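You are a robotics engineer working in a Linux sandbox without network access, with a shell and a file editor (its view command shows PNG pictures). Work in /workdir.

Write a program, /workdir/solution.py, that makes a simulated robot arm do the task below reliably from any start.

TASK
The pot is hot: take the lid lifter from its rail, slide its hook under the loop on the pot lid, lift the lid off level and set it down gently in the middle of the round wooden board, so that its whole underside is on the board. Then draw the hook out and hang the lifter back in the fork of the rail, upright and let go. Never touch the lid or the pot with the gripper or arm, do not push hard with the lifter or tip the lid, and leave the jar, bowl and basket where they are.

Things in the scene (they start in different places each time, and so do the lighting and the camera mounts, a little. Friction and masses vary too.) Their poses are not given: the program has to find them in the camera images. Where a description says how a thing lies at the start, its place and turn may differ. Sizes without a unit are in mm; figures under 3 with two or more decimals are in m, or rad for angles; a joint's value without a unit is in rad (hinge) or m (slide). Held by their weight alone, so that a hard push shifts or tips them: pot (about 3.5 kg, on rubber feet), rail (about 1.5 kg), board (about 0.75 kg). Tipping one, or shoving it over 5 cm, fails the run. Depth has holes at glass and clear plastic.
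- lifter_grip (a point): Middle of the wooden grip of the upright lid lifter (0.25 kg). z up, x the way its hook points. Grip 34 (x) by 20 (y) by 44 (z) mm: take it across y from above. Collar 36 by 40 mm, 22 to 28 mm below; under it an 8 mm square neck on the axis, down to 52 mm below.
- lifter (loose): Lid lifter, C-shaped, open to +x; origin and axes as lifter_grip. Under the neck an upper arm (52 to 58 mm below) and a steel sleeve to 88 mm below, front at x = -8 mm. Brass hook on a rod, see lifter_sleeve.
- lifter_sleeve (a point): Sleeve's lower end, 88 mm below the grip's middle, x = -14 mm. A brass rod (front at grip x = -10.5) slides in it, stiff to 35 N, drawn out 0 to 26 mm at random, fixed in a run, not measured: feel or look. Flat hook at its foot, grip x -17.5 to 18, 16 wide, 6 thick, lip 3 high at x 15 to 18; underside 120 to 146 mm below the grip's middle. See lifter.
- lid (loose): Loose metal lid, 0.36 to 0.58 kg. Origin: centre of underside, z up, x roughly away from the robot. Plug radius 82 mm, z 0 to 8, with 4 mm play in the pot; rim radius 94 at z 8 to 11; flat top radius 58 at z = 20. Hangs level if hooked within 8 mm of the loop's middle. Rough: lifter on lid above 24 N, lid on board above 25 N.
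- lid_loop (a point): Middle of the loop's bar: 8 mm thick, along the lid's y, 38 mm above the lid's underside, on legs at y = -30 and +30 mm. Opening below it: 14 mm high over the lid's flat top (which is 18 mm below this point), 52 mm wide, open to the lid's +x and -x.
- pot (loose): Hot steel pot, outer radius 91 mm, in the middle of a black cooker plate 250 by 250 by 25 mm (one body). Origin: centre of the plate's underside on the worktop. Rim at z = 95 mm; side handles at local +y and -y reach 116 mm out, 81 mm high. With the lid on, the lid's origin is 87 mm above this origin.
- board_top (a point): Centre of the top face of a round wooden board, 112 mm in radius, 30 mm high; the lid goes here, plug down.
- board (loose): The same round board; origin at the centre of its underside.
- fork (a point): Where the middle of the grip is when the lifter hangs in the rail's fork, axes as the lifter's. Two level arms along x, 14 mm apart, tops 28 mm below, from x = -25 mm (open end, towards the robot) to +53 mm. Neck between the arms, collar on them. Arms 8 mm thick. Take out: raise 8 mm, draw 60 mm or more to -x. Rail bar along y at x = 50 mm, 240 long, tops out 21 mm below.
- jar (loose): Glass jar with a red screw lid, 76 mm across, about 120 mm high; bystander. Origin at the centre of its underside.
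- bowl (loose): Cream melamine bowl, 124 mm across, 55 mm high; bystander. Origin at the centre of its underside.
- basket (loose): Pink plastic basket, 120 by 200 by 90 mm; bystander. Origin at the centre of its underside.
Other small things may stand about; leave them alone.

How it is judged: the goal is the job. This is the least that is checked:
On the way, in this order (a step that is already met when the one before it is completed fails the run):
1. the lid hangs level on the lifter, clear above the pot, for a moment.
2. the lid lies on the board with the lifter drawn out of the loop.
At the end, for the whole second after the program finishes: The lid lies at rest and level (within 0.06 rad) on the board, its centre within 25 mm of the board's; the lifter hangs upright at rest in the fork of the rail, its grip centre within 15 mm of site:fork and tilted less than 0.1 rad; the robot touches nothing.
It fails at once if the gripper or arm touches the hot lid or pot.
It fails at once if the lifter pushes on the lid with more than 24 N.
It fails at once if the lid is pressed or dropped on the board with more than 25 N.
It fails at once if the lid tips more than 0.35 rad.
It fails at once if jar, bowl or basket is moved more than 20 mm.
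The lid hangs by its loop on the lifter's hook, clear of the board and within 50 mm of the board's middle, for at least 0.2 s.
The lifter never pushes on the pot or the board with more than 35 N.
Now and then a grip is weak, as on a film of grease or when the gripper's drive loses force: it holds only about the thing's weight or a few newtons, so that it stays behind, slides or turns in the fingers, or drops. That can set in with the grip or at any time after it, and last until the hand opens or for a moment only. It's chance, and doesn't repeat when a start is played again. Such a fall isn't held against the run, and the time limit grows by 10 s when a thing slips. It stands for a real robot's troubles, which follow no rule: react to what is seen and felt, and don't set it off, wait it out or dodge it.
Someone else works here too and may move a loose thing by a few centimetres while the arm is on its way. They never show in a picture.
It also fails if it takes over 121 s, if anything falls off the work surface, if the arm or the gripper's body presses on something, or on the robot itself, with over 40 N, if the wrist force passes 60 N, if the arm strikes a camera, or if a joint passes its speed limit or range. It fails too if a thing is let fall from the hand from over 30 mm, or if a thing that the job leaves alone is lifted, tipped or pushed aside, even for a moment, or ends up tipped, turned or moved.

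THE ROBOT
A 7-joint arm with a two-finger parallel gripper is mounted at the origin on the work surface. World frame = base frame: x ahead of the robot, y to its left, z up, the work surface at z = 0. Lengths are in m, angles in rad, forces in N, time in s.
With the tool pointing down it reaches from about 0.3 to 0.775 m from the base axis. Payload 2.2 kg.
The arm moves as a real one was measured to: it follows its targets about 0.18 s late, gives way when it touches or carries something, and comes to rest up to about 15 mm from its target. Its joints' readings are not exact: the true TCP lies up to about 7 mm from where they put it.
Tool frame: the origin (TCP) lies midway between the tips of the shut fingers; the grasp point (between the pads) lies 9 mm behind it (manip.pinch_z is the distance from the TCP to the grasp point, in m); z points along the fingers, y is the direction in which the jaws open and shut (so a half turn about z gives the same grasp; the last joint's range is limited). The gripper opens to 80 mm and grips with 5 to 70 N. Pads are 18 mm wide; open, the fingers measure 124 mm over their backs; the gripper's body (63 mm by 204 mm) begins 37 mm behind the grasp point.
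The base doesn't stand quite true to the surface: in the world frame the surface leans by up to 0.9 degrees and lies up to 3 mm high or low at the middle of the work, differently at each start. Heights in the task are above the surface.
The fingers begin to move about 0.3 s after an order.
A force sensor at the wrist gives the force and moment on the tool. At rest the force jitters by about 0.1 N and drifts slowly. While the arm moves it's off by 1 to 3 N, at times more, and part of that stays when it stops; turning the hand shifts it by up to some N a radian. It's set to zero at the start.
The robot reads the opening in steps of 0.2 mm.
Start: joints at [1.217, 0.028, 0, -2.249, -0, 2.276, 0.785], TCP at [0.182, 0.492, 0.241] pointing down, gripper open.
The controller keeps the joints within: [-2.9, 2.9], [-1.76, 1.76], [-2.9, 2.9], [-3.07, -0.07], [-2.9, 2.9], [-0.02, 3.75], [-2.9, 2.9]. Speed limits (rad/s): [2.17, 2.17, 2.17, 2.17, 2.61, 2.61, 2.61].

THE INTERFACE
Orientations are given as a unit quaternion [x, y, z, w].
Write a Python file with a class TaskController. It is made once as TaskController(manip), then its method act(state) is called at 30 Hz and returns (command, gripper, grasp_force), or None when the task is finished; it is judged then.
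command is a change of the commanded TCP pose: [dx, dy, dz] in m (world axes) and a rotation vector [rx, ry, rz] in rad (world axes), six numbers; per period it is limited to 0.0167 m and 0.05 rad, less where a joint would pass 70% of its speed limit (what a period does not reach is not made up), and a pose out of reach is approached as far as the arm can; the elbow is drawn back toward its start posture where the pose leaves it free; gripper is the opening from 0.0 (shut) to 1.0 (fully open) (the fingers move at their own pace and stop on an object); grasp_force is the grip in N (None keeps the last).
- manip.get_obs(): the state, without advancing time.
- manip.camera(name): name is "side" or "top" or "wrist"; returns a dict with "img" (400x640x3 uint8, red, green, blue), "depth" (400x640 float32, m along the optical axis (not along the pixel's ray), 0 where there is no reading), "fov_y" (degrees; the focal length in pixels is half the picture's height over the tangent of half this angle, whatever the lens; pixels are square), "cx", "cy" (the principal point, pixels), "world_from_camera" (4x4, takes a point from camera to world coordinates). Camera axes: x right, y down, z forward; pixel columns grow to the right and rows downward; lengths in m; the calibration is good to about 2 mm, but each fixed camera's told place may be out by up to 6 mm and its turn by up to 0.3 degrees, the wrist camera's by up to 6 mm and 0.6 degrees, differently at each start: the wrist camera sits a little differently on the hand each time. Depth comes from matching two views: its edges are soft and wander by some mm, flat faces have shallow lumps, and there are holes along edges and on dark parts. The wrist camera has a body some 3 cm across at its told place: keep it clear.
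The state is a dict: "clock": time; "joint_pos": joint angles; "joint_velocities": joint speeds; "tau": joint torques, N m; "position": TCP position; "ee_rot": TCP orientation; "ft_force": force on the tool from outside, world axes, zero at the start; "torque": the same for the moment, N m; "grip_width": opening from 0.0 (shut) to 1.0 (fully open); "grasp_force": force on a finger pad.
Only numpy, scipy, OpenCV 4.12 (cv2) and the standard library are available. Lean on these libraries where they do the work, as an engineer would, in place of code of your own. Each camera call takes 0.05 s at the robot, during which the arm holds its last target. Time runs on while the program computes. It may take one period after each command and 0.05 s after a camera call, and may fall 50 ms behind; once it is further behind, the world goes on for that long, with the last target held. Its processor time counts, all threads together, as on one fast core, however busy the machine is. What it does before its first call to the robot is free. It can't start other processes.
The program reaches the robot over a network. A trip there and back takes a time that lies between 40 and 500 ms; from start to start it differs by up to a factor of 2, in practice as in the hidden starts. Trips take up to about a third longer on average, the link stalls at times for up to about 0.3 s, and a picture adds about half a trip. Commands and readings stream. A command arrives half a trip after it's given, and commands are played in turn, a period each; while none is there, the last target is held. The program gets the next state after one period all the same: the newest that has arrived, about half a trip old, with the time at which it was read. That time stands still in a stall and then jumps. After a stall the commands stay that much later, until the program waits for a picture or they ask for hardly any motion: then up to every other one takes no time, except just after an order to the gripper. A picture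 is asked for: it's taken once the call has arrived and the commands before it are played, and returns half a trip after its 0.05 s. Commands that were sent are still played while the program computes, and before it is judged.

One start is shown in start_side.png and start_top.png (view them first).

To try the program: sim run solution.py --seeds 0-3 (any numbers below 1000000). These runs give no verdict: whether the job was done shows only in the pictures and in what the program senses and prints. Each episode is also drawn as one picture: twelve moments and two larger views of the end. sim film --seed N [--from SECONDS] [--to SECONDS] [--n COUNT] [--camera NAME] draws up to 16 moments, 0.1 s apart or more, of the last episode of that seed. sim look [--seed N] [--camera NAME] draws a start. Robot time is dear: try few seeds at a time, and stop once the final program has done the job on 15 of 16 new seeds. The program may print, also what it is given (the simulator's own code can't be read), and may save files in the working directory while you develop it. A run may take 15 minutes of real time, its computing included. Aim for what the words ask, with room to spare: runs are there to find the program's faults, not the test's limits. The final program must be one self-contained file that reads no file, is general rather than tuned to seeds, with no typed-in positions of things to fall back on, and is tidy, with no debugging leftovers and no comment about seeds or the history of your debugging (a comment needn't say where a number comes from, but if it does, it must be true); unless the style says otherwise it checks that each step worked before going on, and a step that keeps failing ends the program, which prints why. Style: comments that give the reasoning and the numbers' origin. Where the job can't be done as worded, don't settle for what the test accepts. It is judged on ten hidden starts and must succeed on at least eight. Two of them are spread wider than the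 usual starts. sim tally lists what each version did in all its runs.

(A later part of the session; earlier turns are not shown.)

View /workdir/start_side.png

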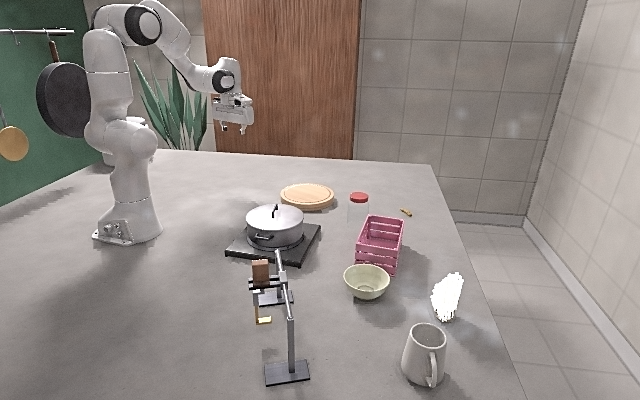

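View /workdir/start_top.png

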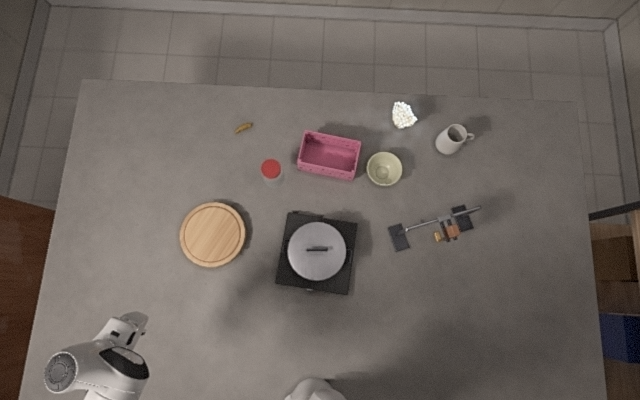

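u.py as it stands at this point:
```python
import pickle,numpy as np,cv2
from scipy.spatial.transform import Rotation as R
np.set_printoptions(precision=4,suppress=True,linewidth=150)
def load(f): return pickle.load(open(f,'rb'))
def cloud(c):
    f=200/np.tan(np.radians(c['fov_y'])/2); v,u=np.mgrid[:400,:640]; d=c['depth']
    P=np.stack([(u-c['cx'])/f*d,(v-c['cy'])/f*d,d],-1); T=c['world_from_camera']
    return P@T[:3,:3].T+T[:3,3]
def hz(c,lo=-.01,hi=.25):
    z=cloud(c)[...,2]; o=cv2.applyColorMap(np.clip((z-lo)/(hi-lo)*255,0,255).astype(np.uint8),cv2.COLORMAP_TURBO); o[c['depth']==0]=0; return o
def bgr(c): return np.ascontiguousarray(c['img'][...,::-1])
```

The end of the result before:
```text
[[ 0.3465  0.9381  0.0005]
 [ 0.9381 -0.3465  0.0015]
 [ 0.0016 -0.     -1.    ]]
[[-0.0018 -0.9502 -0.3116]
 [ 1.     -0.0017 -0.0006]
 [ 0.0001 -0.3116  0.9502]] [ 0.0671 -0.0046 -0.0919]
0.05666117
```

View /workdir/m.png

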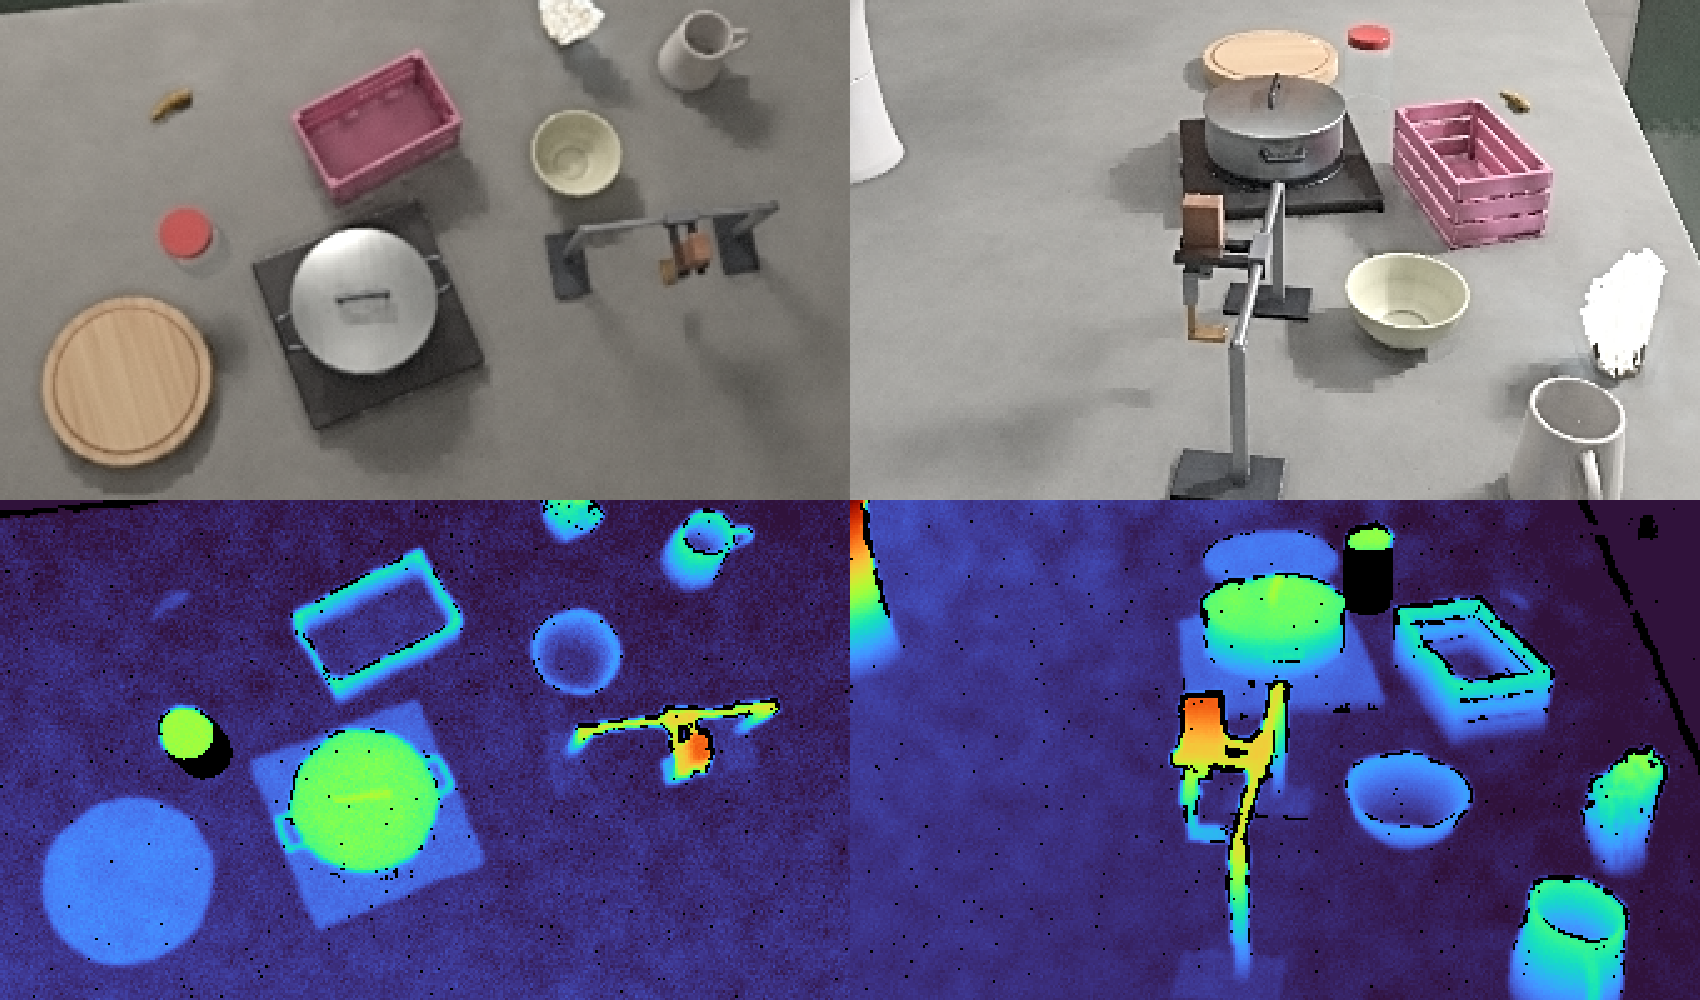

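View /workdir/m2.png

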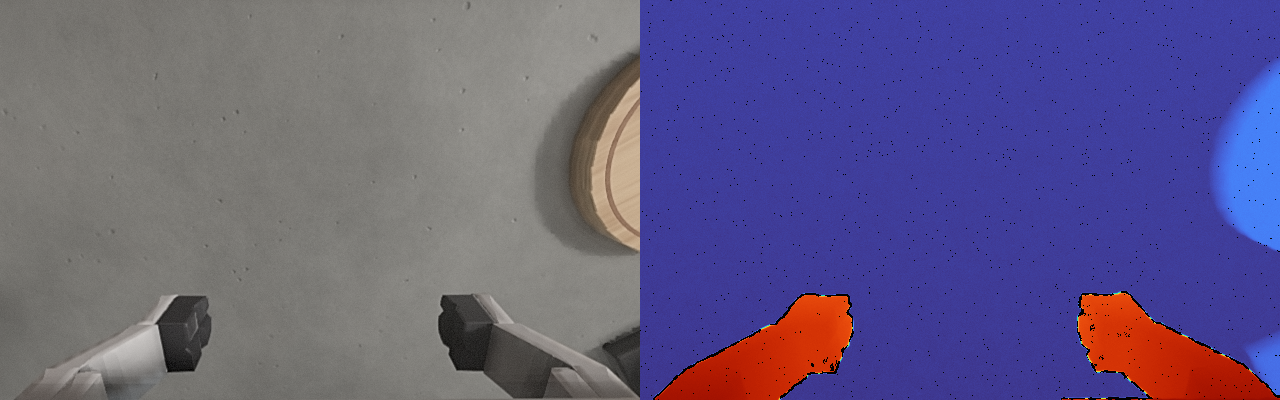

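```bash
cd /workdir; cat > t1.py <<'E'
from u import *
ims=[]
for n in range(3):
    d=load(f'd/p0_{n}.pkl')
    for cam in ('top','side'):
        c=d[cam];P=cloud(c);ok=(c['depth']>0)&(P[...,0]>.2)&(P[...,0]<.85)&(abs(P[...,1])<.6)
        Q=P[ok];A=np.c_[Q[:,:2],np.ones(len(Q))];w=np.zeros(3)
        for t in (.02,.01,.005,.005):
            m=abs(Q[:,2]-A@w)<t;w=np.linalg.lstsq(A[m],Q[m,2],rcond=None)[0]
        h=Q[:,2]-A@w
        print(n,cam,w,h[m].std()); H=np.histogram(h,np.arange(.14,.26,.005));print(H[0])
        g=Q[(h>.205)&(h<.25)&(Q[:,0]>.35)];print(g.mean(0),len(g), np.percentile(h[(h>.205)&(h<.25)&(Q[:,0]>.35)],[50,80,95]))
        g=Q[(h>.09)&(h<.13)&(abs(Q[:,1])<.13)&(Q[:,0]<.68)];print(g.mean(0))
    c=d['wrist'];s=d['st'];P=cloud(c);Rt=R.from_quat(s['ee_rot']).as_matrix();L=(P-s['position'])@Rt
    Q=P[(c['depth']>.25)&(P[...,2]<.015)];print('wrist plane',np.linalg.lstsq(np.c_[Q[:,:2],np.ones(len(Q))],Q[:,2],rcond=None)[0])
    for sg in (-1,1):
        m=(c['depth']>0)&(c['depth']<.15)&(L[...,1]*sg>0)&(c['img'].max(-1)<75)&(L[...,2]>-.02)
        print(np.percentile(L[m],[2,50,98],axis=0).T.round(4).tolist())
    ims.append(cv2.resize(bgr(c)[270:,100:540],None,fx=3,fy=3))
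cv2.imwrite('m.png',np.vstack(ims))
E
python3 t1.py
```

View /workdir/m.png

```text
0 top [-0.0118  0.0038  0.0062] 0.0023088984382732625
[53 32 54 24 10  7 11  7 10 11 19 28  7  1  0  0  0  0  4  1  4  1  2]
/workdir/t1.py:12: RuntimeWarning: Mean of empty slice.
  g=Q[(h>.205)&(h<.25)&(Q[:,0]>.35)];print(g.mean(0),len(g), np.percentile(h[(h>.205)&(h<.25)&(Q[:,0]>.35)],[50,80,95]))
numpy/_core/_methods.py:136: RuntimeWarning: invalid value encountered in divide
  ret = um.true_divide(
Traceback (most recent call last):
  File "/workdir/t1.py", line 12, in <module>
    g=Q[(h>.205)&(h<.25)&(Q[:,0]>.35)];print(g.mean(0),len(g), np.percentile(h[(h>.205)&(h<.25)&(Q[:,0]>.35)],[50,80,95]))
                                                               ~~~~~~~~~~~~~^^^^^^^^^^^^^^^^^^^^^^^^^^^^^^^^^^^^^^^^^^^^^
IndexError: index -1 is out of bounds for axis 0 with size 0
```

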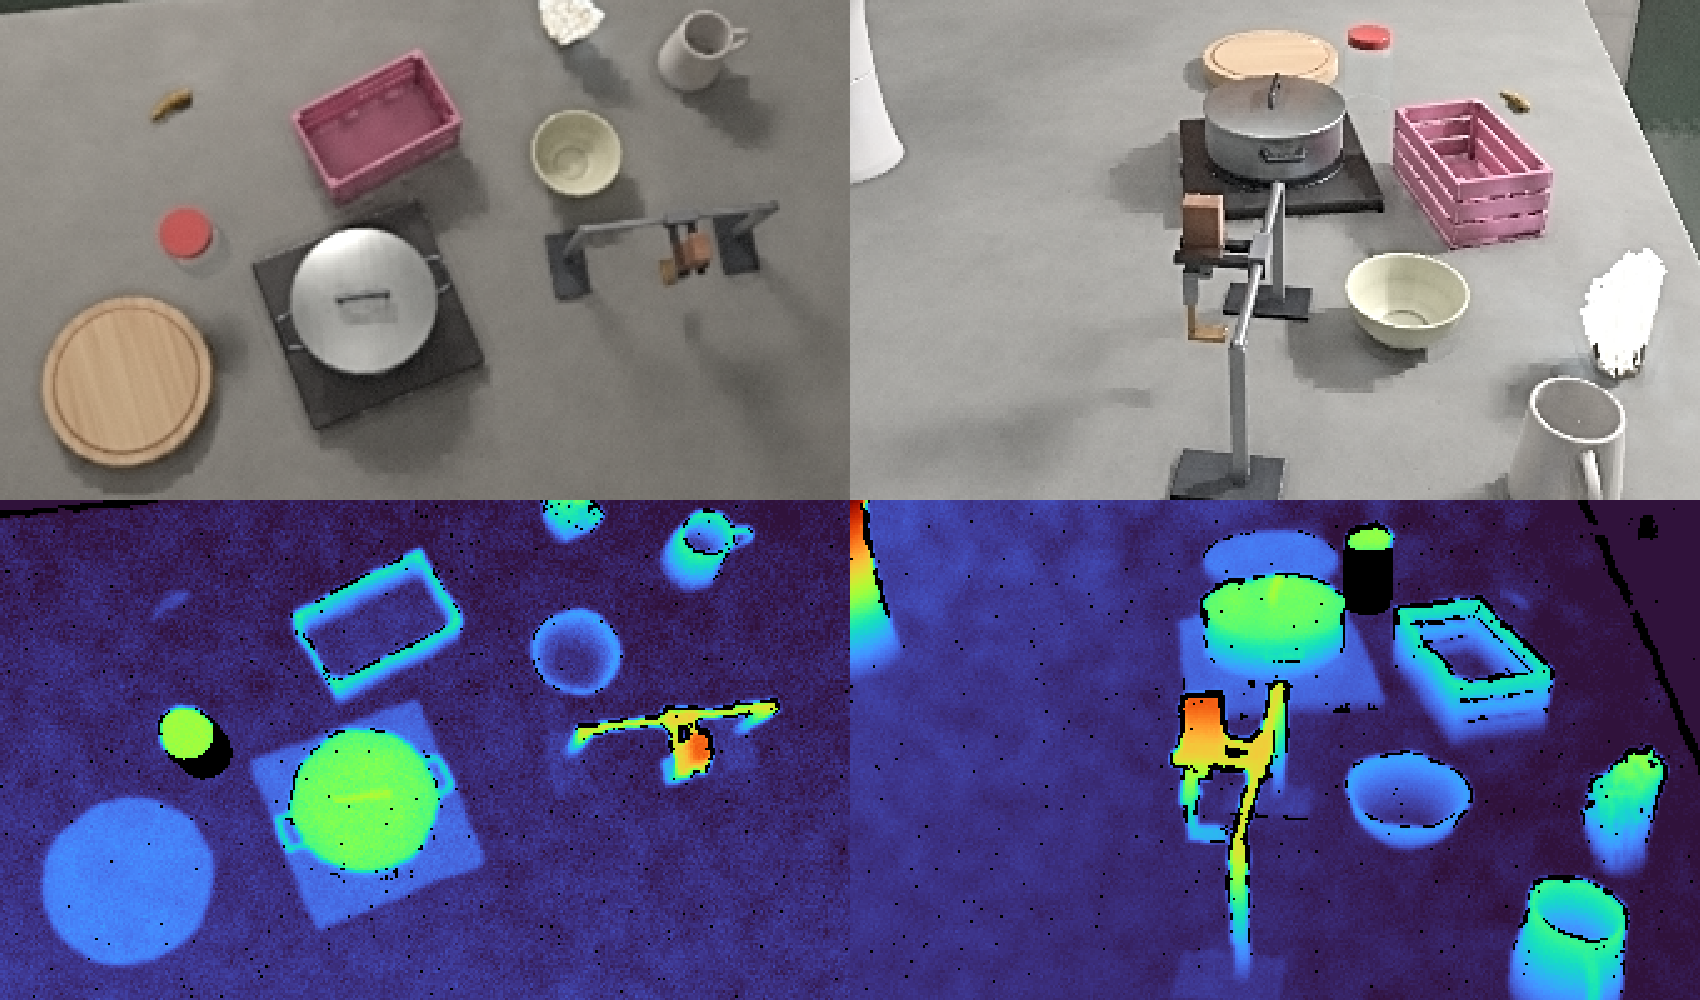

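```bash
cd /workdir; sed -i 's/h>.205/h>.18/g' t1.py; python3 t1.py
```

View /workdir/m.png

```text
0 top [-0.0118  0.0038  0.0062] 0.0023088984382732625
[53 32 54 24 10  7 11  7 10 11 19 28  7  1  0  0  0  0  4  1  4  1  2]
[ 0.5841 -0.3401  0.1912] 72 [0.1943 0.198  0.2001]
[0.5818 0.0568 0.1044]
0 side [-0.0143 -0.0004  0.0059] 0.0016498333811847388
[ 71 157 105 122  40  29  28  28  24  33  28  49  14   0   0   0   0   0   2   2   4   1   0]
[ 0.5894 -0.3569  0.1901] 148 [0.1933 0.1987 0.2006]
[0.5925 0.0301 0.1014]
wrist plane [0.0035 0.0067 0.0049]
[[-0.0111, 0.0011, 0.0072], [-0.0529, -0.0472, -0.0441], [-0.0193, -0.0167, -0.0021]]
[[-0.0113, 0.0008, 0.0072], [0.0354, 0.0385, 0.0448], [-0.0196, -0.0169, -0.0021]]
1 top [0.0035 0.0116 0.0008] 0.0023180702881128775
[54 34 48 34 10 14  5 12 11  7 17 35 13  0  0  0  2  1  1  2  2  4  3]
[ 0.5296 -0.3487  0.1928] 78 [0.196  0.1991 0.2017]
[ 0.5682 -0.032   0.1072]
1 side [ 0.0058  0.0115 -0.0047] 0.0016957168342411812
[112 199 109  97  33  33  32  28  26  33  26  48  14   0   1   0   1   1   0   2   5   3   3]
[ 0.5353 -0.3537  0.1864] 147 [0.1925 0.1988 0.2006]
[ 0.5763 -0.0533  0.1018]
wrist plane [ 0.0264  0.0178 -0.0074]
[[-0.0124, -0.0002, 0.0053], [-0.0483, -0.0426, -0.0395], [-0.0175, -0.0146, 0.0013]]
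[[-0.0126, -0.0017, 0.0047], [0.0397, 0.0416, 0.0485], [-0.0181, -0.014, -0.002]]
2 top [-0.0087 -0.0004  0.0083] 0.00231258081296347
[37 35 43 42 12 12 10 11 11  9 14 37 29  1  1  2  3  1  0  2  5  3  2]
[0.5841 0.3786 0.1986] 96 [0.1979 0.2011 0.2031]
[ 0.4713 -0.0545  0.1094]
2 side [-0.0072  0.002   0.008 ] 0.0016265530147925166
[10 26 29 21 14 11 10 12  9 10  9  0  0  0  0  0  0  0  0  1  3  2  4]
[0.5877 0.3847 0.1917] 28 [0.1863 0.1906 0.1924]
[ 0.4799 -0.0717  0.1097]
wrist plane [0.0033 0.0082 0.0093]
[[-0.015, 0.0069, 0.0096], [-0.0488, -0.0395, -0.0381], [-0.0198, -0.013, 0.003]]
[[-0.0148, 0.0052, 0.0094], [0.0414, 0.0428, 0.0522], [-0.0198, -0.0128, -0.0002]]
```

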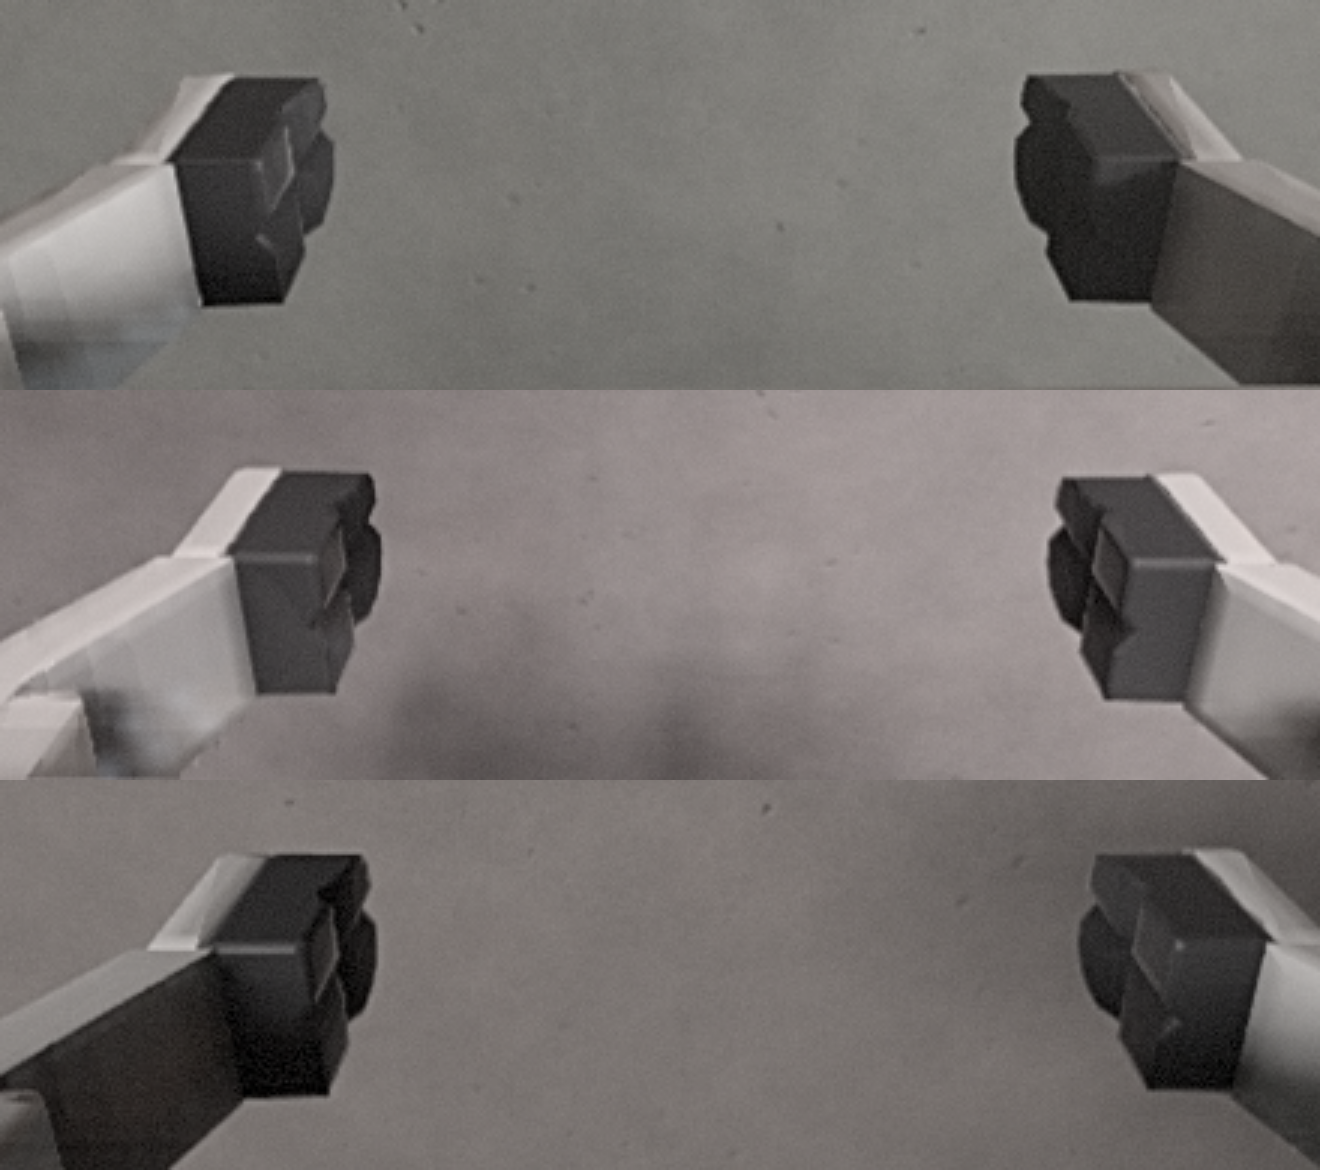

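```bash
cd /workdir; cat > probe1.py <<'E'
import pickle,numpy as np,os,cv2,sys
sys.path.insert(0,'/workdir')
from u import cloud
from scipy.spatial.transform import Rotation as R
def down(yaw): return R.from_euler('z',yaw)*R.from_euler('x',np.pi)
def coarse(c):
    P=cloud(c);ok=(c['depth']>0)&(P[...,0]>.27)&(P[...,0]<.85)&(abs(P[...,1])<.6)
    Q=P[ok];C=c['img'][ok].astype(float);A=np.c_[Q[:,:2],np.ones(len(Q))];w=np.zeros(3)
    for t in (.02,.01,.005,.005):
        m=abs(Q[:,2]-A@w)<t;w=np.linalg.lstsq(A[m],Q[m,2],rcond=None)[0]
    h=Q[:,2]-A@w
    def disc(m,r):
        G=np.histogram2d(Q[m,0],Q[m,1],[np.arange(.2,.9,.005),np.arange(-.7,.7,.005)])[0].astype(np.float32)
        k=int(r/.005);y,x=np.mgrid[-k:k+1,-k:k+1];S=cv2.filter2D(G,-1,(x*x+y*y<=k*k).astype(np.float32));i,j=np.unravel_index(S.argmax(),S.shape)
        return np.array([.2025+i*.005,-.6975+j*.005])
    lid=disc((h>.09)&(h<.13),.094);board=disc((h>.02)&(h<.04)&(C[:,0]>1.2*C[:,2]),.112)
    g=np.median(Q[(h>.18)&(h<.21)&(C[:,0]>1.3*C[:,2])],0)
    b=Q[(h>.14)&(h<.165)&(np.hypot(*(Q[:,:2]-g[:2]).T)<.17)&(np.hypot(*(Q[:,:2]-g[:2]).T)>.06)]
    l=cv2.fitLine(b[:,:2].astype(np.float32),cv2.DIST_HUBER,.003,.001,.001).ravel();yaw=np.arctan(-l[0]/l[1])
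    return w,lid,board,g,yaw
class TaskController:
    def __init__(s,m): s.m=m;s.g=s.run();s.log=[];s.pics={};s.open=1.
    def act(s,st):
        s.st=st
        try: d=next(s.g)
        except StopIteration:
            n=len([f for f in os.listdir('/workdir/d') if f.startswith('p1')])
            pickle.dump((s.log,s.pics),open(f'/workdir/d/p1_{n}.pkl','wb'));return None
        s.log.append((st,s.p.copy(),s.r.as_quat()));return d,s.open,40.
    def go(s,p,r,v=.25,T=None):
        p0,r0=s.p.copy(),s.r;rv=(r*r0.inv()).as_rotvec();T=T or max(np.linalg.norm(p-p0)/v*1.5,np.linalg.norm(rv)/.9*1.5,.3);n=int(T*30)
        for i in range(1,n+1):
            u=i/n;u=u*u*(3-2*u);pn=p0+(p-p0)*u;rn=R.from_rotvec(rv*u)*r0
            d=np.r_[pn-s.p,(rn*s.r.inv()).as_rotvec()];s.p,s.r=pn,rn;yield d
    def wait(s,t):
        for i in range(int(t*30)): yield np.zeros(6)
    def pic(s,n,c='wrist'):
        s.pics[n]=s.m.camera(c);s.pics[n]['st']=st=s.m.get_obs()
        print(n,st['clock'],((st['position']-s.p)*1e3).round(1),np.degrees((R.from_quat(st['ee_rot'])*s.r.inv()).as_rotvec()).round(2),st['ft_force'].round(2))
    def run(s):
        s.p=s.st['position'].copy();s.r=R.from_quat(s.st['ee_rot'])
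        s.pic('top','top');s.pic('w0');w,lid,board,g,yaw=coarse(s.pics['top']);print(w,lid,board,g,yaw)
        yield from s.go(np.r_[.3,.42,.33],down(.8))
        yield from s.go(np.r_[board,.3],down(0));yield from s.wait(1);s.pic('board')
        yield from s.go(np.r_[lid-[.03,0],.30],down(0));yield from s.wait(1);s.pic('lid_hi')
        yield from s.go(np.r_[lid-[.03,0],.245],down(0));yield from s.wait(1);s.pic('lid_lo')
        for ax in range(3):
            e=np.eye(3)[ax]
            yield from s.go(s.p+e*.015,s.r,T=1.5);yield from s.wait(.7)
            for k in range(4):
                yield from s.go(s.p-e*.003,s.r,T=.1);yield from s.wait(.7)
        yield from s.go(np.r_[lid,.3],down(0))
        ex=np.array([np.cos(yaw),np.sin(yaw),0])
        yield from s.go(g+[0,0,.08],down(yaw));yield from s.wait(1);s.pic('rail_hi')
        yield from s.go(g+[0,0,.03],down(yaw));yield from s.wait(1);s.pic('rail_mid')
        yield from s.go(g+[0,0,-.02],down(yaw));yield from s.wait(1);s.pic('rail_lo')
E
sim run probe1.py --seeds 1; sim run probe1.py --seeds 6
```

```text
seed 1: ran (33.78 s)
  peaks (forces smoothed over 0.04 s; joint_speed as a share of its limit): {'wrist_N': 1.81, 'joint_speed': 0.25}
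  printed:
    top 0.2083 [ 0. -0.  0.] [-0. -0.  0.] [-0.08  0.02 -0.01]
    w0 0.5 [0. 0. 0.] [ 0. -0.  0.] [0.09 0.05 0.16]
    [-0.0117  0.0038  0.0062] [0.5825 0.0625] [0.5275 0.3875] [ 0.5839 -0.3391  0.1925] 0.014103489
    board 4.1417 [-2.2 -3.7 -1.1] [ 0.02 -0.42  0.73] [-4.54  0.49 -0.31]
    lid_hi 7.3667 [ 7.   3.2 -1. ] [ 0.15  0.95 -1.61] [-4.54  0.07  0.31]
    lid_lo 8.975 [ 2.5  2.4 -1.6] [ 0.01  0.79 -1.6 ] [-5.02  0.25  0.21]
    rail_hi 29.2 [-2.6  3.4  0.3] [-0.75 -0.12 -1.14] [-4.31  0.3  -0.21]
    rail_mid 30.8 [ 2.7  1.4 -2.4] [ 0.27  0.52 -1.1 ] [-4.5   0.4   0.07]
    rail_lo 32.4083 [ 2.9  1.3 -2. ] [ 0.36  0.44 -0.93] [-5.05  0.35  0.02]
seed 1 drawn, picture: /workdir/pics/film_4_1.png
1 run
seed 6: ran (38.52 s)
  peaks (forces smoothed over 0.04 s; joint_speed as a share of its limit): {'wrist_N': 1.78, 'joint_speed': 0.34}
  printed:
    top 0.275 [-0.  0.  0.] [0. 0. 0.] [-0.08  0.11  0.2 ]
    w0 0.6667 [-0.  0.  0.] [0. 0. 0.] [ 0.08 -0.04  0.09]
    [-0.0081 -0.0004  0.0079] [ 0.4725 -0.0625] [ 0.5825 -0.3575] [0.5844 0.3774 0.201 ] 0.3424748
    board 7.9833 [-0.8  3.6 -1.5] [ 0.13 -0.57 -0.22] [ 1.95 -3.3   0.37]
    lid_hi 11.3333 [ 6.4 -1.7  0.1] [0.27 1.05 0.62] [ 1.93 -3.49  0.15]
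    lid_lo 13.0333 [ 2.  -0.6 -0.1] [0.44 0.71 0.53] [ 1.89 -3.66  0.08]
    rail_hi 33.675 [-1.7 -4.9 -0.4] [-0.36 -0.66  0.3 ] [ 1.58 -2.26  0.2 ]
    rail_mid 35.3917 [ 2.9 -1.8 -2.9] [-1.07  0.06 -0.1 ] [ 1.35 -2.1  -0.27]
    rail_lo 37.1083 [ 2.9 -1.4 -2.4] [-1.06  0.05 -0.4 ] [ 1.96 -2.41 -0.12]
seed 6 drawn, picture: /workdir/pics/film_5_6.png
1 run
```

```bash
cd /workdir; cat >> u.py <<'E'
def plot(t,series,name='m2.png',W=1500,H=220):
    out=[]
    for title,ys in series:
        im=np.full((H,W,3),255,np.uint8);lo=min(np.min(y) for y in ys);hi=max(np.max(y) for y in ys)+1e-9
        for k in range(int(t[0])+1,int(t[-1])+1):
            x=int((k-t[0])/(t[-1]-t[0])*(W-1));cv2.line(im,(x,0),(x,H),(225,)*3);cv2.putText(im,str(k),(x,H-3),0,.35,(0,0,0))
        for y,c in zip(ys,[(0,0,255),(0,150,0),(255,0,0),(0,0,0)]):
            cv2.polylines(im,[np.c_[(t-t[0])/(t[-1]-t[0])*(W-1),(hi-y)/(hi-lo)*(H-20)+10].astype(np.int32)],False,c)
        cv2.putText(im,f'{title} [{lo:.2f},{hi:.2f}]',(5,14),0,.5,(0,0,0));cv2.line(im,(0,H-1),(W,H-1),(0,0,0));out.append(im)
    cv2.imwrite(name,np.vstack(out))
E
python3 -c "
from u import *
log,p=load('d/p1_0.pkl')
cv2.imwrite('m.png',np.vstack([np.hstack([bgr(p[k]),hz(p[k],0,.22) if 'rail' in k else hz(p[k],.0,.14)]) for k in ('lid_hi','lid_lo','rail_hi','rail_lo')]))
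t=np.array([l[0]['clock'] for l in log]);P=np.array([l[0]['position'] for l in log])*1e3;C=np.array([l[1] for l in log])*1e3;F=np.array([l[0]['ft_force'] for l in log])
E=np.degrees([(R.from_quat(l[0]['ee_rot'])*R.from_quat(l[2]).inv()).as_rotvec() for l in log])
m=(t>8.5)&(t<25.3)
plot(t[m],[('xyz'[i],[C[m,i],P[m,i]]) for i in range(3)]+[('F',list((F[m]-F[m][0]).T)),('rot',list(E[m].T))])
"
```

View /workdir/m.png

View /workdir/m2.png

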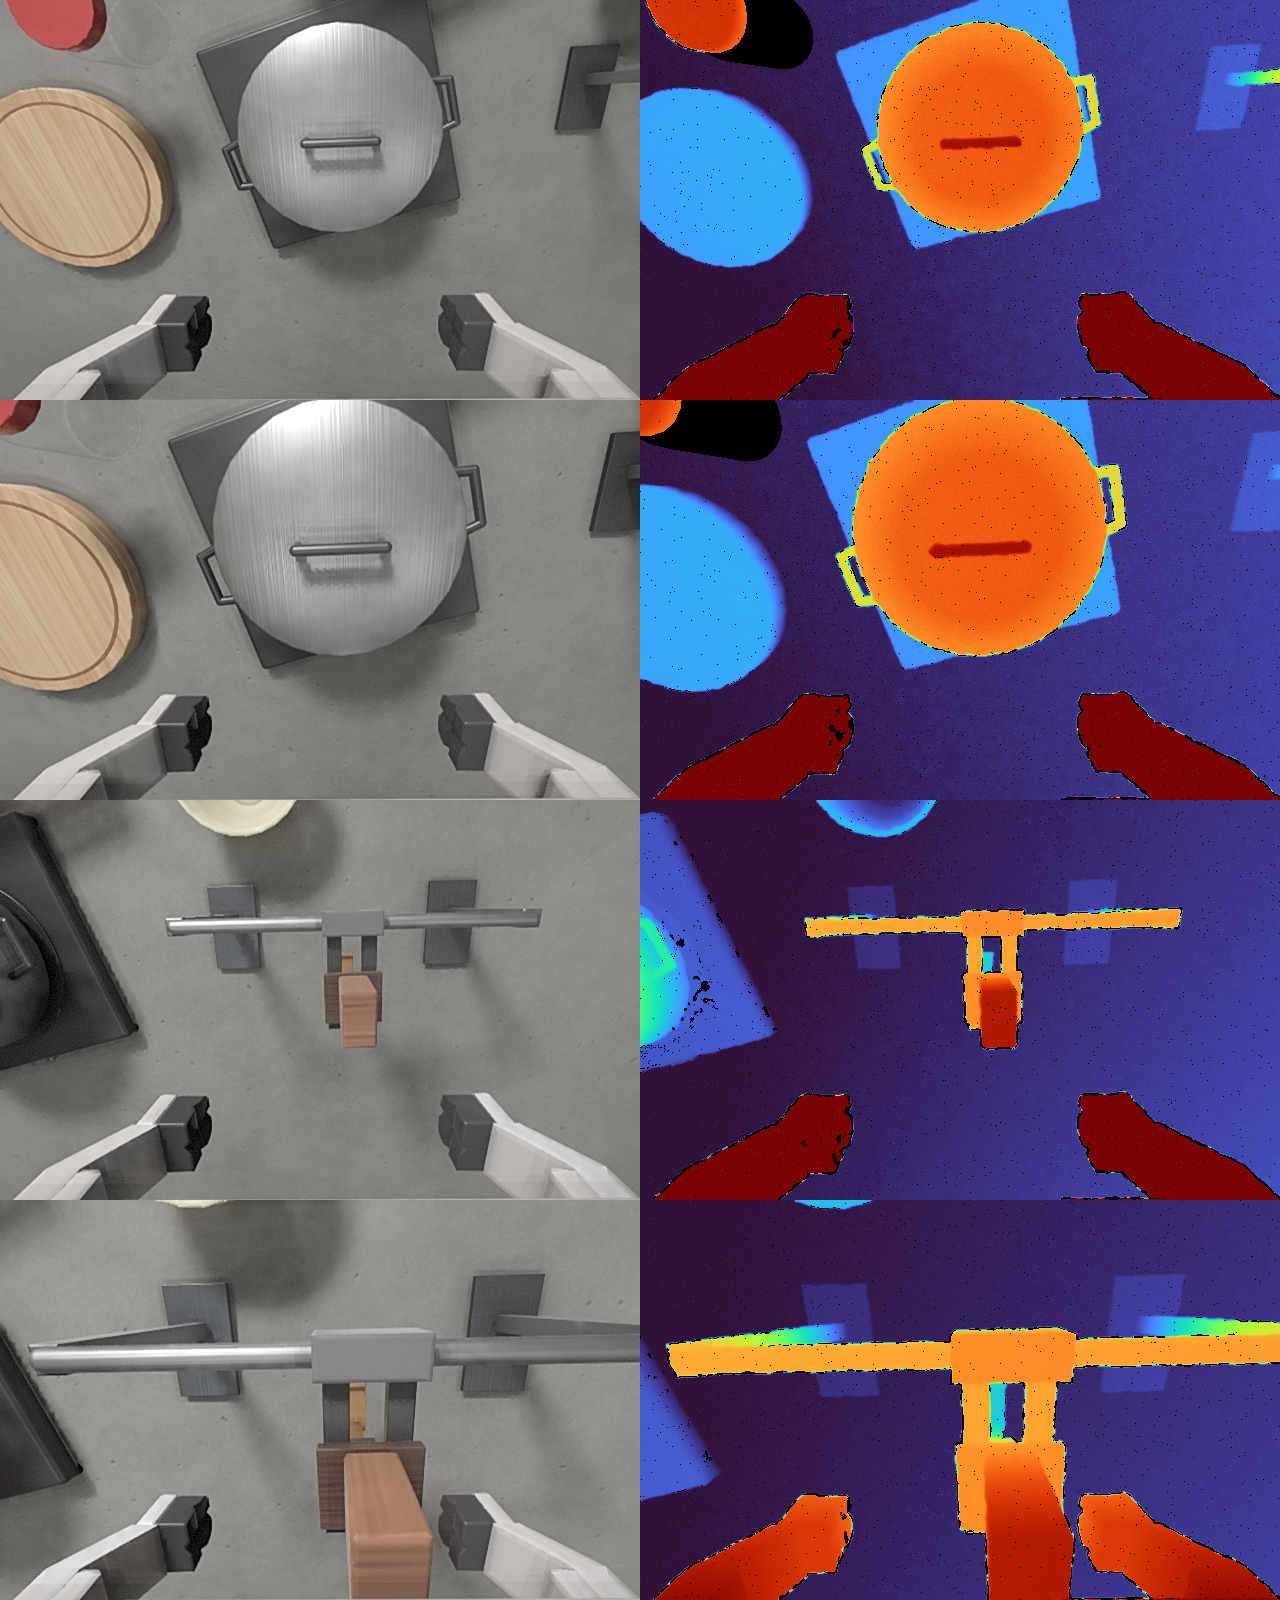

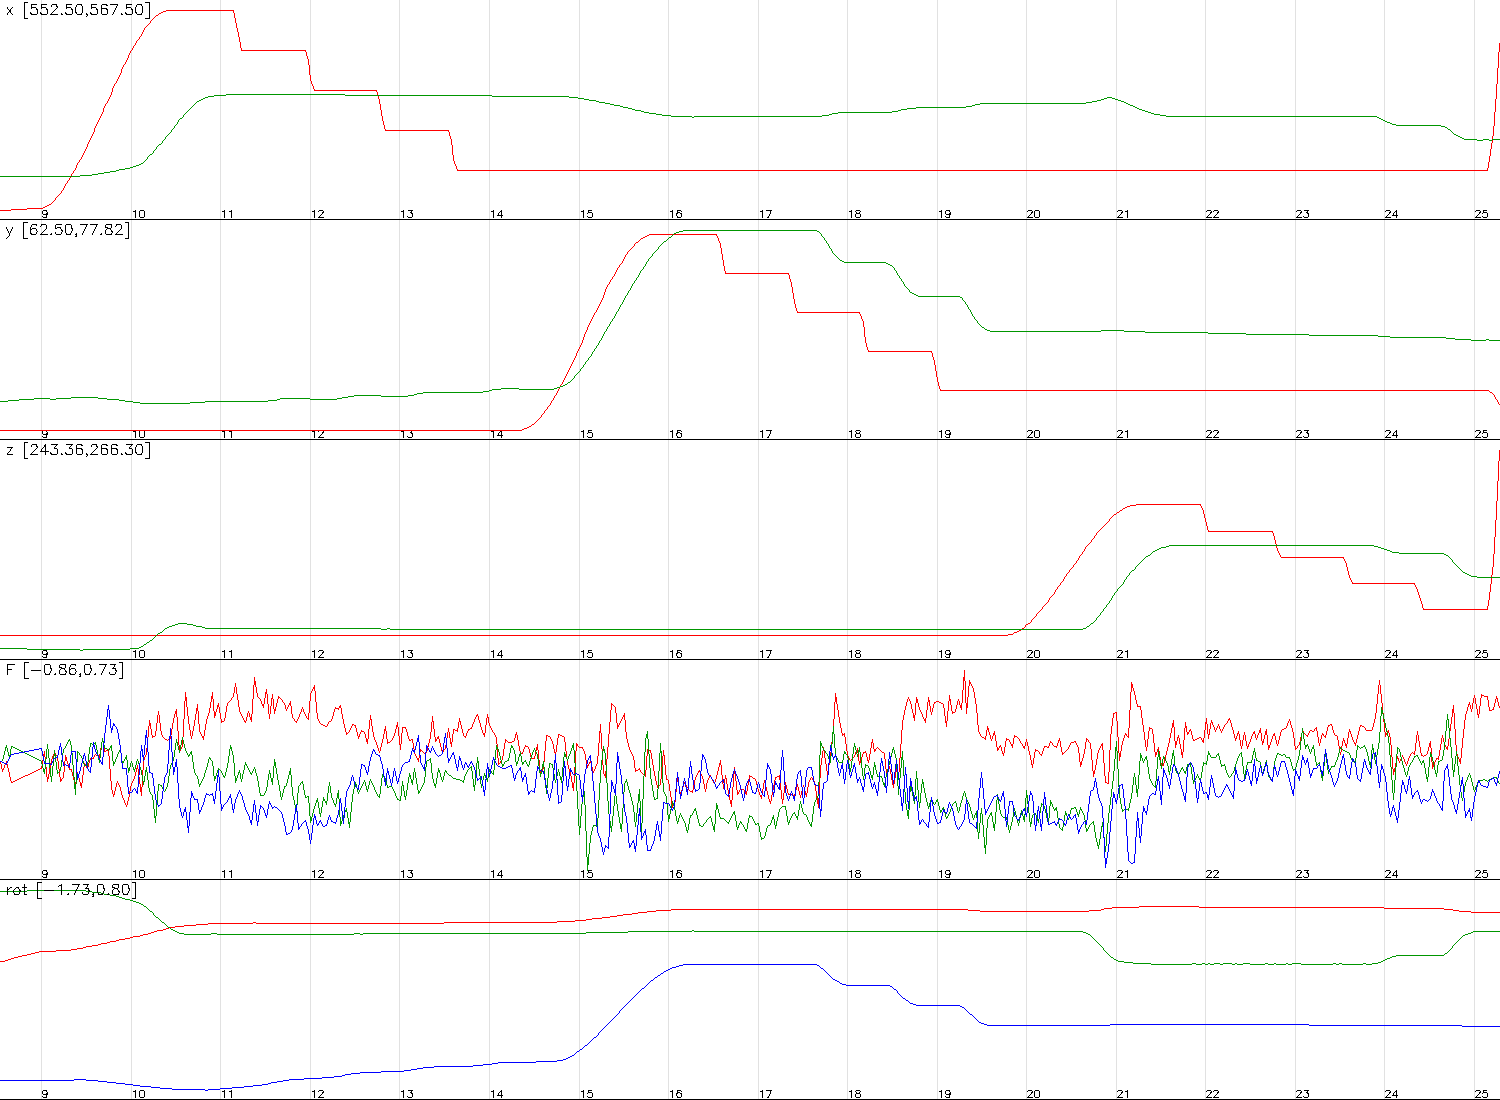

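```bash
cd /workdir; cat >> u.py <<'E'
DH=[(0,.333,0),(0,0,-np.pi/2),(0,.316,np.pi/2),(.0825,0,np.pi/2),(-.0825,.384,-np.pi/2),(0,0,np.pi/2),(.088,0,np.pi/2)]
def fk(q,L=.107+.1034+.0088):
    T=np.eye(4);Z=[];O=[]
    for (a,d,al),t in zip(DH,q):
        ca,sa,c,s=np.cos(al),np.sin(al),np.cos(t),np.sin(t)
        T=T@np.array([[c,-s,0,a],[s*ca,c*ca,-sa,-d*sa],[s*sa,c*sa,ca,d*ca],[0,0,0,1]]);Z.append(T[:3,2]);O.append(T[:3,3])
    p=T[:3,3]+L*T[:3,2];Z=np.array(Z);O=np.array(O)
    return p,T[:3,:3]@R.from_euler('z',-np.pi/4).as_matrix(),np.vstack([np.cross(Z,p-O).T,Z.T])
E
cat > t2.py <<'E'
from u import *
import sys
log,p=load(sys.argv[1])
t=np.array([l[0]['clock'] for l in log]);Q=np.array([l[0]['joint_pos'] for l in log]);TAU=np.array([l[0]['tau'] for l in log])
for i in (0,300,800): a=fk(Q[i]);print(a[0]-log[i][0]['position'],(R.from_matrix(a[1])*R.from_quat(log[i][0]['ee_rot']).inv()).as_rotvec())
q0=Q[0].copy();q=q0.copy();D=[]
for l in log:
    for k in range(2):
        a,r,J=fk(q);e=np.r_[l[1]-a,(R.from_quat(l[2])*R.from_matrix(r).inv()).as_rotvec()];Ji=np.linalg.pinv(J)
        q=q+Ji@e+.05*(np.eye(7)-Ji@J)@(q0-q)
    D.append(q)
D=np.array(D);m=(t>8.5)&(t<25.3)
plot(t[m],[(f'q{j+1}',[D[m,j]*1e3,Q[m,j]*1e3]) for j in range(7)],'m.png',H=160)
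plot(t[m],[(f'tau{j+1}',[TAU[m,j]]) for j in range(7)],'m2.png',H=160)
for k in p:
    if k=='top':continue
    c=p[k];P=cloud(c);Q=P[(c['depth']>.1)&(abs(P[...,2])<.025)];A=np.c_[Q[:,:2]-c['st']['position'][:2],np.ones(len(Q))];w=np.zeros(3)
    for tt in (.02,.01,.005,.003,.002):
        mm=abs(Q[:,2]-A@w)<tt;w=np.linalg.lstsq(A[mm],Q[mm,2],rcond=None)[0]
    print(k,w,(Q[:,2]-A@w)[mm].std())
E
python3 t2.py d/p1_1.pkl;python3 t2.py d/p1_0.pkl
```

View /workdir/m.png

View /workdir/m2.png

```text
[ 0. -0.  0.] [-0. -0.  0.]
[ 0. -0.  0.] [ 0. -0.  0.]
[ 0. -0.  0.] [-0. -0.  0.]
w0 [0.0041 0.01   0.0143] 0.0007095031808167576
board [-0.0116 -0.0184  0.0083] 0.0007638439303084383
lid_hi [-0.0018 -0.0119  0.0094] 0.0007518104795419215
lid_lo [-0.0015 -0.0103  0.0096] 0.0007031815387221313
rail_hi [ 0.0093 -0.0021  0.0102] 0.0007420159897667978
rail_mid [ 0.0091 -0.0018  0.0104] 0.0007050214948404234
rail_lo [ 0.0086 -0.0012  0.0105] 0.0006735119741528028
[ 0. -0.  0.] [-0. -0.  0.]
[ 0. -0. -0.] [ 0. -0.  0.]
[-0. -0.  0.] [0. 0. 0.]
w0 [0.0034 0.0068 0.0088] 0.0007159605030927806
board [ 0.0085 -0.0045  0.0053] 0.0007576820305251598
lid_hi [ 0.002  -0.0135  0.0046] 0.0007553106758557922
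lid_lo [ 0.002  -0.0123  0.0046] 0.0007078977895261089
rail_hi [-0.011  -0.0222  0.0051] 0.0007438961604495261
rail_mid [-0.0107 -0.0218  0.0051] 0.0007053345997635143
rail_lo [-0.0102 -0.0211  0.005 ] 0.0006784210220226241
```

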